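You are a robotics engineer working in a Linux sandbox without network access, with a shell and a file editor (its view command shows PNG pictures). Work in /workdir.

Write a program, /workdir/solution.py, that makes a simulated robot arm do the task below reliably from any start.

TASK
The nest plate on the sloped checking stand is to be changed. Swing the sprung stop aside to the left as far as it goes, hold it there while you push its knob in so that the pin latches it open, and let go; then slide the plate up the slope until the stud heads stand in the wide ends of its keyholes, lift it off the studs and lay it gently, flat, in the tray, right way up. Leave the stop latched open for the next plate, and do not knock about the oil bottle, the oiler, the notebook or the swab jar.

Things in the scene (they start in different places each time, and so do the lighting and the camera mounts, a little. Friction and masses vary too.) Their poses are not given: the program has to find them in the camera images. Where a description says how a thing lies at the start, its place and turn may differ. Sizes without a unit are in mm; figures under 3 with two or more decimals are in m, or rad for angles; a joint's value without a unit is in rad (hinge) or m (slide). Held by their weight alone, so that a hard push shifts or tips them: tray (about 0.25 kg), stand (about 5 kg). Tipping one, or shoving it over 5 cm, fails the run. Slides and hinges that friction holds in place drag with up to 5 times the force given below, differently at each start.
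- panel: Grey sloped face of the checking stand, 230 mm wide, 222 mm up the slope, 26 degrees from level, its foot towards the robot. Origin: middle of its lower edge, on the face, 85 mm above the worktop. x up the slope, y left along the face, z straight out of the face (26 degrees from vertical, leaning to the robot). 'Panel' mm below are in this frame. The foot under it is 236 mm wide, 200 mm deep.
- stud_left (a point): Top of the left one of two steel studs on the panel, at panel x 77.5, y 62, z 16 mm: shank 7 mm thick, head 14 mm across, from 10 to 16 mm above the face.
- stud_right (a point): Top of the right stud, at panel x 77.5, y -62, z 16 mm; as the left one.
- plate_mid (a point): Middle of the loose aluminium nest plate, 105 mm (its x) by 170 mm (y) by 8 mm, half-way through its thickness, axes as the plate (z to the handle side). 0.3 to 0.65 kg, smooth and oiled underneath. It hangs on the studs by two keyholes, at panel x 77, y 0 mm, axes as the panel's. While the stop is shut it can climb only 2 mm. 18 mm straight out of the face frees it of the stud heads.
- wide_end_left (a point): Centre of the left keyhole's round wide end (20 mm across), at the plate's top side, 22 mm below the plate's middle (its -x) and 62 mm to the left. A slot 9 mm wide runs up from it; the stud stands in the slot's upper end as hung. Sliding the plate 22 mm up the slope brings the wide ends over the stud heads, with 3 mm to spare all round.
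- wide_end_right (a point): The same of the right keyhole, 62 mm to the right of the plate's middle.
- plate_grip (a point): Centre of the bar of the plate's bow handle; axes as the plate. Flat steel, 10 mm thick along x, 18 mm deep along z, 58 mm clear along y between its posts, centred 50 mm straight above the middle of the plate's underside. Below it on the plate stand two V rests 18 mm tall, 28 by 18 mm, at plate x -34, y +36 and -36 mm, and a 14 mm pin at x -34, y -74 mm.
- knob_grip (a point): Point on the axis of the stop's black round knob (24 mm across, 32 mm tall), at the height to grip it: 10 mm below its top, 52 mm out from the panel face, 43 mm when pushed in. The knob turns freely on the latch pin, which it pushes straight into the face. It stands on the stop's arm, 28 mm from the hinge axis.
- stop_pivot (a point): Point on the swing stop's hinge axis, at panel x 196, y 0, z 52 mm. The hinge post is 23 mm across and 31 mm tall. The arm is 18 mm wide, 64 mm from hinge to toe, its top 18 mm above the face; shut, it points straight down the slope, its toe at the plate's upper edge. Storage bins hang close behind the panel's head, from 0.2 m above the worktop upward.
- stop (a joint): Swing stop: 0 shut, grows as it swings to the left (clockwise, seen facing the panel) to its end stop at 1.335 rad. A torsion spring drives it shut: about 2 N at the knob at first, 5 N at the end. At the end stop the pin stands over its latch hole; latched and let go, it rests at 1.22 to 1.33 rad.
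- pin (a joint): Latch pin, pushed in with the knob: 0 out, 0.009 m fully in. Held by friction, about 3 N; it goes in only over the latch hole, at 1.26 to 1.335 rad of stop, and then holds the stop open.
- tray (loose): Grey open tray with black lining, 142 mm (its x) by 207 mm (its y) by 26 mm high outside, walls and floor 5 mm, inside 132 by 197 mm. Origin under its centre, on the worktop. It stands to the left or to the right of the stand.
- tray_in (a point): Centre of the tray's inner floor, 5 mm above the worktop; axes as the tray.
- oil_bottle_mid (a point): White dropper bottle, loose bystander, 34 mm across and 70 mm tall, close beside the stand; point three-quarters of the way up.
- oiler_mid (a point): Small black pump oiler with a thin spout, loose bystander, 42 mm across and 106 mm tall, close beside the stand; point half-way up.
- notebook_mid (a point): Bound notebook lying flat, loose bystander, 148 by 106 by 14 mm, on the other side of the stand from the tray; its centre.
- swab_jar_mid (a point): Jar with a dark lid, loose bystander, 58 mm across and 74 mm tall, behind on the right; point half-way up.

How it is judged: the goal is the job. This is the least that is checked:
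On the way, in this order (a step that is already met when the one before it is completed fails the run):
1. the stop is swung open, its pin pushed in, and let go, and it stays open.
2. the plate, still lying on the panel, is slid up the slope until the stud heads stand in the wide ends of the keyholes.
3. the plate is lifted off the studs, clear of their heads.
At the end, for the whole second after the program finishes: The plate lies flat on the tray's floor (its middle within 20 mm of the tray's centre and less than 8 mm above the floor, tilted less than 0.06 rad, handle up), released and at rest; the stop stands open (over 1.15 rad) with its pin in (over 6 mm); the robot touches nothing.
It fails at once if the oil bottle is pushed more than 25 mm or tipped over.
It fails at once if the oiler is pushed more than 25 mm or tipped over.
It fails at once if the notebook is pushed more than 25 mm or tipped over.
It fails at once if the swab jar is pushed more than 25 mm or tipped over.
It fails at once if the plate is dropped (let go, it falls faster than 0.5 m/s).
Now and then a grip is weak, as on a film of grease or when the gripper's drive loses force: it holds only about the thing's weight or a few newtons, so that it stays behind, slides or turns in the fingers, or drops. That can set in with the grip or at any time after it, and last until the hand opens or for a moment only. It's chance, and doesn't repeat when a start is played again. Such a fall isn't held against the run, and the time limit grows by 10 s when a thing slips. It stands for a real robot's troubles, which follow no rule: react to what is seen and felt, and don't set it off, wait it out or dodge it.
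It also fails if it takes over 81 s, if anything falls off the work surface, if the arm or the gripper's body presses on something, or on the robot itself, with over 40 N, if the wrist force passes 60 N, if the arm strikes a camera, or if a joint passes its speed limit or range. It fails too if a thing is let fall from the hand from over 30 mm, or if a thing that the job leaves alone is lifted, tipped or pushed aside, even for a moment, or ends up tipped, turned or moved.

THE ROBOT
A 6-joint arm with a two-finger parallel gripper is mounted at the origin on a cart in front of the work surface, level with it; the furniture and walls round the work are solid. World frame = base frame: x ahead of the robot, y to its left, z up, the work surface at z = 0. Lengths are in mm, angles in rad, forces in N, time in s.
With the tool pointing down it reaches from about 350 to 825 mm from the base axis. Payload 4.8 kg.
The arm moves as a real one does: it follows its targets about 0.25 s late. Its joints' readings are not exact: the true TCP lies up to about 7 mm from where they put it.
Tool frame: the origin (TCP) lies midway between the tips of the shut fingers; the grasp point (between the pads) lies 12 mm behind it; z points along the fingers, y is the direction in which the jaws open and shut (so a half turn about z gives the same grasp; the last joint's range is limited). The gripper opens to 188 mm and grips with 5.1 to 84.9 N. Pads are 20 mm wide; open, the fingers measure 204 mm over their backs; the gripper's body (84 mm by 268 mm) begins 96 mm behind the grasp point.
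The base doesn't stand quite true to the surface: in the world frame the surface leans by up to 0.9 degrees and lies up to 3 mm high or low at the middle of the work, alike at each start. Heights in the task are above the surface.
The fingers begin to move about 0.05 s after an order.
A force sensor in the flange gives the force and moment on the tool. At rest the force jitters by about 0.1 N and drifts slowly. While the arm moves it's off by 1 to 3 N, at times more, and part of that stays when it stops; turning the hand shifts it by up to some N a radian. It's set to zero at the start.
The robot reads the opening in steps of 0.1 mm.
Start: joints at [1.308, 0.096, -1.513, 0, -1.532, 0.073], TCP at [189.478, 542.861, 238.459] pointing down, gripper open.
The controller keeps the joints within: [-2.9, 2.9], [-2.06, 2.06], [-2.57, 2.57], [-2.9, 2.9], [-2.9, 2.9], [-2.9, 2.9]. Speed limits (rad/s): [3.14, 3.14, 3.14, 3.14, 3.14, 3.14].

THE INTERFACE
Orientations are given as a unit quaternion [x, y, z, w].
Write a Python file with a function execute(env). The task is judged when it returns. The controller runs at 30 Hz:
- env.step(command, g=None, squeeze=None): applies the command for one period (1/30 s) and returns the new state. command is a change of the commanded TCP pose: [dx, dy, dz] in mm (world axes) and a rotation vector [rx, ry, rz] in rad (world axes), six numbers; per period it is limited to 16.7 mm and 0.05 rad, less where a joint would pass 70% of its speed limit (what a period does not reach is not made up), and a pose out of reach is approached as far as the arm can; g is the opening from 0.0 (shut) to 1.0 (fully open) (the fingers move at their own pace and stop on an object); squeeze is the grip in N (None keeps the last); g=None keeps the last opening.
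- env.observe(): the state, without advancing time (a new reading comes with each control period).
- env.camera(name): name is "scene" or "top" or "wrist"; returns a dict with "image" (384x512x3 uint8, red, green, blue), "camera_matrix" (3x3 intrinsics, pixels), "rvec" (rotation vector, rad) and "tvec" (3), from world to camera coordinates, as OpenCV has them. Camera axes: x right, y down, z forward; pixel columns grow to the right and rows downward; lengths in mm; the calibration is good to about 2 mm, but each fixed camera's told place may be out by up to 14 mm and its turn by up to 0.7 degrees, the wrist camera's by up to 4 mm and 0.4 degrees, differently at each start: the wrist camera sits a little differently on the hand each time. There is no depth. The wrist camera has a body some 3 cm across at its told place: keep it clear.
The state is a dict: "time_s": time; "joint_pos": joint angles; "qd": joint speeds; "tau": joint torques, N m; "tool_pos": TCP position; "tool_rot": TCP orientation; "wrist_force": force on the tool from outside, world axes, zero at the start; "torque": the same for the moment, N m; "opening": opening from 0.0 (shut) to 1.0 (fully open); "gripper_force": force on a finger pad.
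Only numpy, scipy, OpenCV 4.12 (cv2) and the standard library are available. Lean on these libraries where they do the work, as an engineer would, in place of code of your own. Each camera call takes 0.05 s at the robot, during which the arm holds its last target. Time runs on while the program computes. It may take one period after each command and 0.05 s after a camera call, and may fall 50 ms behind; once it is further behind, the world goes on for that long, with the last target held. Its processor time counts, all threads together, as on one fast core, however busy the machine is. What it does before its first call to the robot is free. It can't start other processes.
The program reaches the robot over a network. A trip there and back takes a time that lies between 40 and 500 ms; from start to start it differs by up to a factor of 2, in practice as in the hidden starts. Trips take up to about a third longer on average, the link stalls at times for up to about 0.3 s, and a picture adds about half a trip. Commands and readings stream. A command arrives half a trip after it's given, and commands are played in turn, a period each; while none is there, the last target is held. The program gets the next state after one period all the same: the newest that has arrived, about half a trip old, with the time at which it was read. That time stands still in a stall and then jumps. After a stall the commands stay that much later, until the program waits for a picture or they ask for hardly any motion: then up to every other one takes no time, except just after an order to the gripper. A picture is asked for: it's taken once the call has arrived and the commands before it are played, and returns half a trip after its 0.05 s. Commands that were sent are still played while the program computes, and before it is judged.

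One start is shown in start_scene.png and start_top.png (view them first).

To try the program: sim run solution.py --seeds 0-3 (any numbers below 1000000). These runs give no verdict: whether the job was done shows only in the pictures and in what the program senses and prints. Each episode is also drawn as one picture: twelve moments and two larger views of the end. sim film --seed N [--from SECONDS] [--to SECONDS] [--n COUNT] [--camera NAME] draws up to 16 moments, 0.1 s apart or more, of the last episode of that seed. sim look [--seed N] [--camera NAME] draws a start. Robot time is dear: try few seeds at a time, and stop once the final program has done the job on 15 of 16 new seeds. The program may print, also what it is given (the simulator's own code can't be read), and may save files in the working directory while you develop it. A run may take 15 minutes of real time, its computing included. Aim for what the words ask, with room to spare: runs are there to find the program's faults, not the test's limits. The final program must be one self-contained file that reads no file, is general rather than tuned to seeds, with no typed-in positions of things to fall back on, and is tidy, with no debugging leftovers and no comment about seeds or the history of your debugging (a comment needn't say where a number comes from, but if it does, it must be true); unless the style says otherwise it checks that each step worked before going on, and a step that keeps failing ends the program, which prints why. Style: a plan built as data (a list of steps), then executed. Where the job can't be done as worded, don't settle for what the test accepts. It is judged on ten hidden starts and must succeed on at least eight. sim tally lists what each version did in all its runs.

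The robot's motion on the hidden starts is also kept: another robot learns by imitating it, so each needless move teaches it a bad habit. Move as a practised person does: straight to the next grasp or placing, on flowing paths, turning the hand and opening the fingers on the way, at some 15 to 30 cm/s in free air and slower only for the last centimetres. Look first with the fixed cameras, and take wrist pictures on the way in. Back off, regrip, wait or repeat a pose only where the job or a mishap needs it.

View /workdir/start_scene.png

View /workdir/start_top.png

```bash
cd /workdir; ls -la; sim --help; sim run --help; sim look --help; sim film --help; nproc; python3 -V
```

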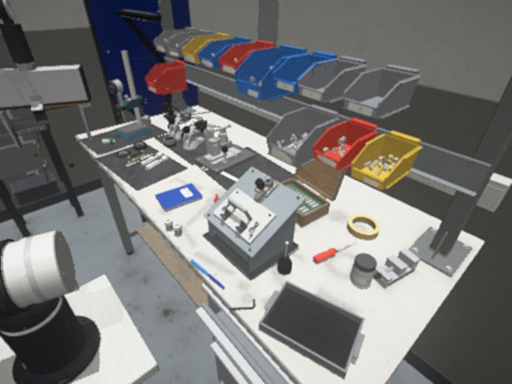

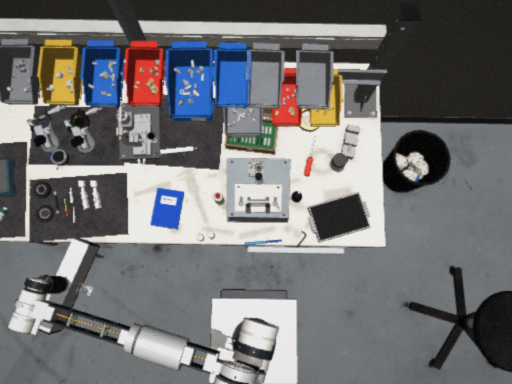

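```text
total 636
drwxr-xr-x  3 agent agent   4096 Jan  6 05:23 .
drwxr-xr-x 23 root  root    4096 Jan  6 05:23 ..
drwxr-xr-x  2 agent agent   4096 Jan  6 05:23 pics
-rw-r--r--  1 agent agent 317891 Jan  1  1970 start_scene.png
-rw-r--r--  1 agent agent 316785 Jan  1  1970 start_top.png
usage: sim [-h] {run,look,film,tally} ...

positional arguments:
  {run,look,film,tally}

options:
  -h, --help            show this help message and exit
usage: sim run [-h] [--seeds SEEDS] [--film] program

positional arguments:
  program

options:
  -h, --help     show this help message and exit
  --seeds SEEDS
  --film
usage: sim look [-h] [--seed SEED] [--camera CAMERA]

options:
  -h, --help       show this help message and exit
  --seed SEED
  --camera CAMERA
usage: sim film [-h] [--seed SEED] [--from START] [--to STOP] [--n N]
                [--camera CAMERA]

options:
  -h, --help       show this help message and exit
  --seed SEED
  --from START
  --to STOP
  --n N
  --camera CAMERA
4
Python 3.13.15
```

```bash
cd /workdir; ls pics; for s in 0 1; do for c in scene top wrist; do sim look --seed $s --camera $c; done; done; ls pics; python3 -c "import scipy,numpy,cv2;print(scipy.__version__,numpy.__version__,cv2.__version__)"; pip list 2>/dev/null; sim tally
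```

```text
picture: /workdir/pics/look_1.png
picture: /workdir/pics/look_2.png
picture: /workdir/pics/look_3.png
picture: /workdir/pics/look_4.png
picture: /workdir/pics/look_5.png
picture: /workdir/pics/look_6.png
look_1.png
look_2.png
look_3.png
look_4.png
look_5.png
look_6.png
1.16.1 2.3.5 4.12.0
no runs yet
```

```bash
cd /workdir; python3 -c "
import cv2,numpy as np
im=[cv2.imread(f'pics/look_{i}.png') for i in range(1,7)]
print([i.shape for i in im])
cv2.imwrite('m.png',np.vstack([np.hstack(im[:3]),np.hstack(im[3:])]))
a=cv2.imread('start_scene.png')[140:380,150:430];b=cv2.imread('start_top.png')[120:260,200:380]
cv2.imwrite('a.png',cv2.resize(a,None,fx=4,fy=4,interpolation=cv2.INTER_CUBIC))
cv2.imwrite('b.png',cv2.resize(b,None,fx=6,fy=6,interpolation=cv2.INTER_CUBIC))
"
```

View /workdir/m.png

View /workdir/a.png

View /workdir/b.png

```text
[(384, 512, 3), (384, 512, 3), (384, 512, 3), (384, 512, 3), (384, 512, 3), (384, 512, 3)]
```

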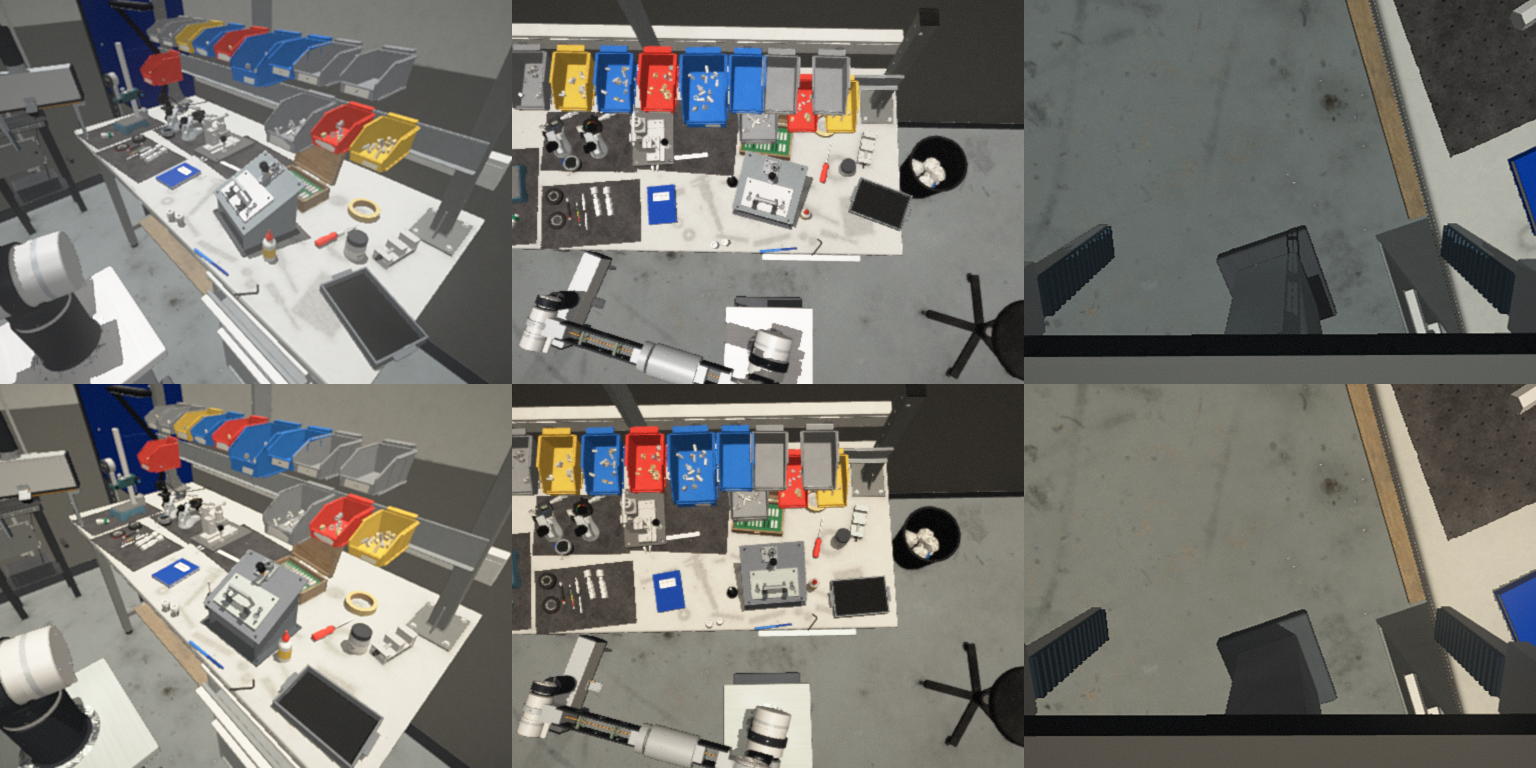

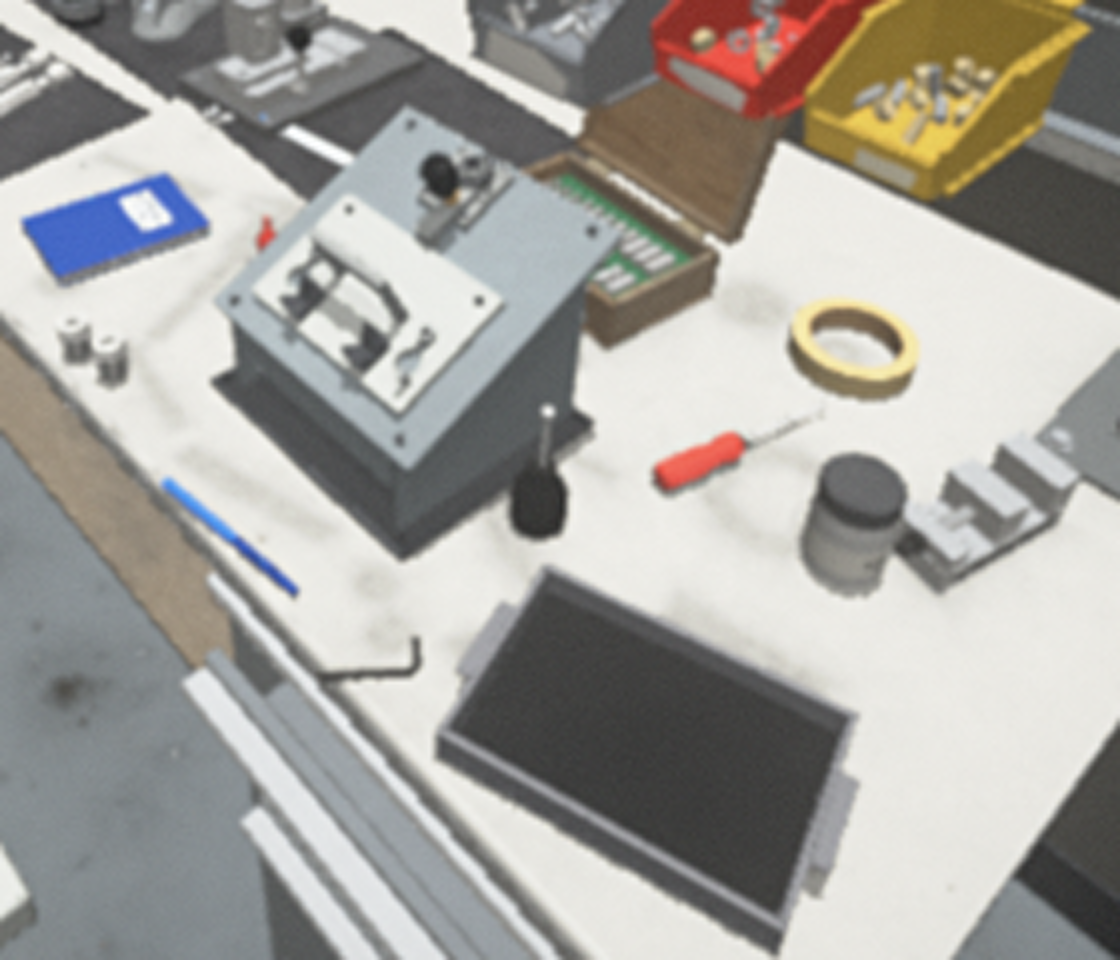

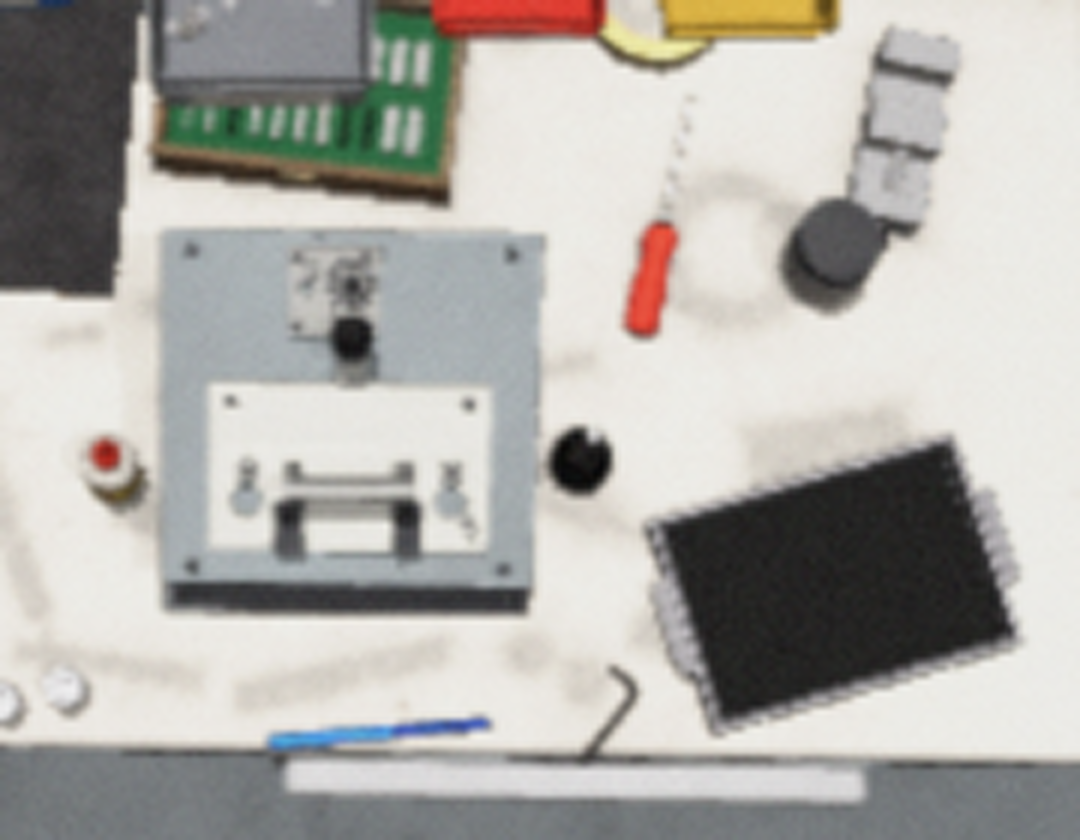

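```bash
cd /workdir; mkdir -p d; cat > probe0.py <<'E'
import numpy as np, pickle, time, cv2
from scipy.spatial.transform import Rotation as R
def execute(env):
    s=env.observe(); out={'s':s}
    for n in ('top','scene','wrist'):
        c=env.camera(n); out[n]=c
        Rc=cv2.Rodrigues(np.array(c['rvec'],float))[0]; C=-Rc.T@np.ravel(c['tvec'])
        print(n,np.round(c['camera_matrix'],1).tolist(),C.round(1),Rc.round(3).tolist(),env.observe()['time_s'],list(c.keys()))
    Rt=R.from_quat(s['tool_rot']).as_matrix()
    print(s); print(Rt.round(3)); print('cam in tool',Rt.T@(C-s['tool_pos']),(Rt.T@Rc.T).round(4))
    pickle.dump(out,open(f'd/p0_{int(time.time()*1000)}.pkl','wb'))
E
sim run probe0.py --seeds 0-3; ls d
for s in 2 3 4 5 6 7 8 9 10 11 12 13; do sim look --seed $s --camera top; done >/dev/null; python3 -c "
import cv2,numpy as np
im=[cv2.resize(cv2.imread(f'pics/look_{i}.png')[80:280,100:420],None,fx=1.6,fy=1.6) for i in range(7,19)]
cv2.imwrite('m.png',np.vstack([np.hstack(im[i:i+3]) for i in range(0,12,3)]))"; ls pics
```

View /workdir/m.png

```text
seed 0: ran (2.18 s)
  peaks (forces smoothed over 0.04 s; joint_speed as a share of its limit): {'wrist_N': 0.11, 'joint_speed': 0.0}
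  printed:
    top [[469.3, 0.0, 254.8], [0.0, 469.3, 185.3], [0.0, 0.0, 1.0]] [ 267.1    4.1 1798.8] [[0.008, -1.0, -0.004], [-0.982, -0.007, -0.19], [0.19, 0.005, -0.982]] 0.2083 ['image', 'camera_matrix', 'rvec', 'tvec']
    scene [[297.5, 0.0, 255.8], [0.0, 297.5, 191.2], [0.0, 0.0, 1.0]] [  98.7 -547.8  678.9] [[0.732, -0.68, -0.046], [-0.436, -0.416, -0.798], [0.524, 0.604, -0.601]] 0.525 ['image', 'camera_matrix', 'rvec', 'tvec']
    wrist [[371.0, 0.0, 257.9], [0.0, 371.0, 190.7], [0.0, 0.0, 1.0]] [216.1 616.2 437.4] [[0.945, -0.326, -0.005], [-0.316, -0.919, 0.237], [-0.082, -0.223, -0.971]] 0.8167 ['image', 'camera_matrix', 'rvec', 'tvec']
    {'time_s': 0.0, 'joint_pos': array([ 1.31152959,  0.10127718, -1.51324911,  0.00450973, -1.52818047,
            0.07351868]), 'qd': array([-0.00183351, -0.0001888 , -0.00011359, -0.00274844, -0.00093412,
            0.00059965]), 'tau': array([-2.96180763e-01, -2.24777361e+01,  2.57875096e+01, -1.25377979e+00,
            1.22364853e-02,  1.73266121e-02]), 'tool_pos': array([186.25242759, 545.3071722 , 235.34448304]), 'tool_rot': array([ 0.81451019,  0.58014461, -0.00186707, -0.00137814]), 'wrist_force': array([0., 0., 0.]), 'torque': array([-5.87876022e-05, -8.27160344e-04,  5.00357894e-04]), 'gripper_force': 0.0, 'opening': 1.0}
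    [[ 0.327  0.945 -0.005]
     [ 0.945 -0.327  0.   ]
     [-0.001 -0.004 -1.   ]]
    cam in tool [  76.43050856    4.1154838  -202.18901086] [[ 7.000e-04 -9.718e-01 -2.359e-01]
     [ 1.000e+00  7.000e-04 -2.000e-04]
     [ 3.000e-04 -2.359e-01  9.718e-01]]
seed 1: ran (2.02 s)
  peaks (forces smoothed over 0.04 s; joint_speed as a share of its limit): {'wrist_N': 0.11, 'joint_speed': 0.0}
  printed:
    top [[469.3, 0.0, 254.8], [0.0, 469.3, 185.3], [0.0, 0.0, 1.0]] [ 256.9   -3.5 1788. ] [[-0.019, -1.0, -0.012], [-0.985, 0.021, -0.172], [0.172, 0.008, -0.985]] 0.1833 ['image', 'camera_matrix', 'rvec', 'tvec']
    scene [[297.5, 0.0, 255.8], [0.0, 297.5, 191.2], [0.0, 0.0, 1.0]] [ 118.3 -527.   673.7] [[0.737, -0.675, -0.017], [-0.412, -0.429, -0.804], [0.535, 0.6, -0.595]] 0.4167 ['image', 'camera_matrix', 'rvec', 'tvec']
    wrist [[371.0, 0.0, 257.9], [0.0, 371.0, 190.7], [0.0, 0.0, 1.0]] [216.1 616.2 437.4] [[0.945, -0.326, -0.005], [-0.316, -0.919, 0.237], [-0.082, -0.223, -0.971]] 0.6583 ['image', 'camera_matrix', 'rvec', 'tvec']
    {'time_s': 0.0, 'joint_pos': array([ 1.31154165,  0.10128822, -1.51326592,  0.00449773, -1.52817707,
            0.07355056]), 'qd': array([-2.42785972e-03,  2.30175215e-04,  1.31791546e-05, -2.42649868e-03,
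            7.19771410e-04,  1.34957976e-03]), 'tau': array([ -0.28670884, -22.53501279,  25.80912783,  -1.24729315,
             0.06050328,   0.04053023]), 'tool_pos': array([186.24874674, 545.30304791, 235.32973622]), 'tool_rot': array([ 0.81451582,  0.58013672, -0.00187268, -0.00136568]), 'wrist_force': array([0., 0., 0.]), 'torque': array([0.00958726, 0.00639114, 0.00361258]), 'gripper_force': 0.0, 'opening': 1.0}
    [[ 0.327  0.945 -0.005]
     [ 0.945 -0.327  0.   ]
     [-0.001 -0.004 -1.   ]]
    cam in tool [  76.43103514    4.12576463 -202.20461721] [[ 7.000e-04 -9.718e-01 -2.359e-01]
     [ 1.000e+00  8.000e-04 -2.000e-04]
     [ 3.000e-04 -2.359e-01  9.718e-01]]
seed 2: ran (2.02 s)
  peaks (forces smoothed over 0.04 s; joint_speed as a share of its limit): {'wrist_N': 0.11, 'joint_speed': 0.0}
  printed:
    top [[469.3, 0.0, 254.8], [0.0, 469.3, 185.3], [0.0, 0.0, 1.0]] [ 250.7  -15.  1825.9] [[-0.01, -1.0, -0.014], [-0.982, 0.013, -0.191], [0.191, 0.012, -0.982]] 0.175 ['image', 'camera_matrix', 'rvec', 'tvec']
    scene [[297.5, 0.0, 255.8], [0.0, 297.5, 191.2], [0.0, 0.0, 1.0]] [  91.5 -541.6  679.7] [[0.741, -0.671, -0.014], [-0.414, -0.44, -0.797], [0.529, 0.596, -0.604]] 0.425 ['image', 'camera_matrix', 'rvec', 'tvec']
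    wrist [[371.0, 0.0, 257.9], [0.0, 371.0, 190.7], [0.0, 0.0, 1.0]] [216.1 616.2 437.4] [[0.945, -0.326, -0.005], [-0.316, -0.919, 0.237], [-0.082, -0.223, -0.971]] 0.6583 ['image', 'camera_matrix', 'rvec', 'tvec']
    {'time_s': 0.0, 'joint_pos': array([ 1.31155787,  0.10128864, -1.51325816,  0.0045086 , -1.52819018,
            0.07356023]), 'qd': array([-2.53503997e-03, -3.06441126e-04,  1.29367743e-03, -2.08062532e-03,
            3.03313611e-04, -3.23352140e-05]), 'tau': array([-2.96023851e-01, -2.25735148e+01,  2.57858027e+01, -1.25465055e+00,
            1.61998367e-02, -3.16083327e-02]), 'tool_pos': array([186.23555175, 545.30533624, 235.33310424]), 'tool_rot': array([ 0.81451403,  0.58013921, -0.00187839, -0.00136799]), 'wrist_force': array([0., 0., 0.]), 'torque': array([-0.00014718,  0.00139282,  0.00105032]), 'gripper_force': 0.0, 'opening': 1.0}
    [[ 0.327  0.945 -0.005]
     [ 0.945 -0.327  0.   ]
     [-0.001 -0.004 -1.   ]]
    cam in tool [  76.43436387    4.13900546 -202.19822349] [[ 7.000e-04 -9.718e-01 -2.359e-01]
     [ 1.000e+00  7.000e-04 -1.000e-04]
     [ 3.000e-04 -2.359e-01  9.718e-01]]
seed 3: ran (1.88 s)
  peaks (forces smoothed over 0.04 s; joint_speed as a share of its limit): {'wrist_N': 0.11, 'joint_speed': 0.0}
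  printed:
    top [[469.3, 0.0, 254.8], [0.0, 469.3, 185.3], [0.0, 0.0, 1.0]] [ 264.9  -14.9 1818.9] [[-0.012, -1.0, -0.007], [-0.984, 0.013, -0.177], [0.177, 0.005, -0.984]] 0.1417 ['image', 'camera_matrix', 'rvec', 'tvec']
    scene [[297.5, 0.0, 255.8], [0.0, 297.5, 191.2], [0.0, 0.0, 1.0]] [ 103.7 -528.2  684.4] [[0.767, -0.641, 0.012], [-0.377, -0.465, -0.801], [0.519, 0.61, -0.599]] 0.3333 ['image', 'camera_matrix', 'rvec', 'tvec']
    wrist [[371.0, 0.0, 257.9], [0.0, 371.0, 190.7], [0.0, 0.0, 1.0]] [216.1 616.2 437.4] [[0.945, -0.326, -0.005], [-0.316, -0.919, 0.237], [-0.082, -0.223, -0.971]] 0.5417 ['image', 'camera_matrix', 'rvec', 'tvec']
    {'time_s': 0.0, 'joint_pos': array([ 1.31154618,  0.10128647, -1.5132702 ,  0.00450723, -1.52816084,
            0.07354421]), 'qd': array([-0.00267658,  0.0005081 ,  0.00084118, -0.00190954, -0.00038726,
            0.0001695 ]), 'tau': array([-3.32581608e-01, -2.26382020e+01,  2.57759624e+01, -1.20564716e+00,
            3.68114252e-02, -6.40876506e-03]), 'tool_pos': array([186.24398703, 545.30894642, 235.32795811]), 'tool_rot': array([ 0.81451278,  0.58014096, -0.00187044, -0.00137371]), 'wrist_force': array([0., 0., 0.]), 'torque': array([-0.00754752,  0.00118215,  0.00575366]), 'gripper_force': 0.0, 'opening': 1.0}
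    [[ 0.327  0.945 -0.005]
     [ 0.945 -0.327  0.   ]
     [-0.001 -0.004 -1.   ]]
    cam in tool [  76.42970962    4.14490175 -202.20357982] [[ 7.000e-04 -9.718e-01 -2.359e-01]
     [ 1.000e+00  7.000e-04 -1.000e-04]
     [ 3.000e-04 -2.359e-01  9.718e-01]]
4 run
p0_1799213059102.pkl
p0_1799213059683.pkl
p0_1799213060084.pkl
p0_1799213060161.pkl
look_1.png
look_10.png
look_11.png
look_12.png
look_13.png
look_14.png
look_15.png
look_16.png
look_17.png
look_18.png
look_2.png
look_3.png
look_4.png
look_5.png
look_6.png
look_7.png
look_8.png
look_9.png
```

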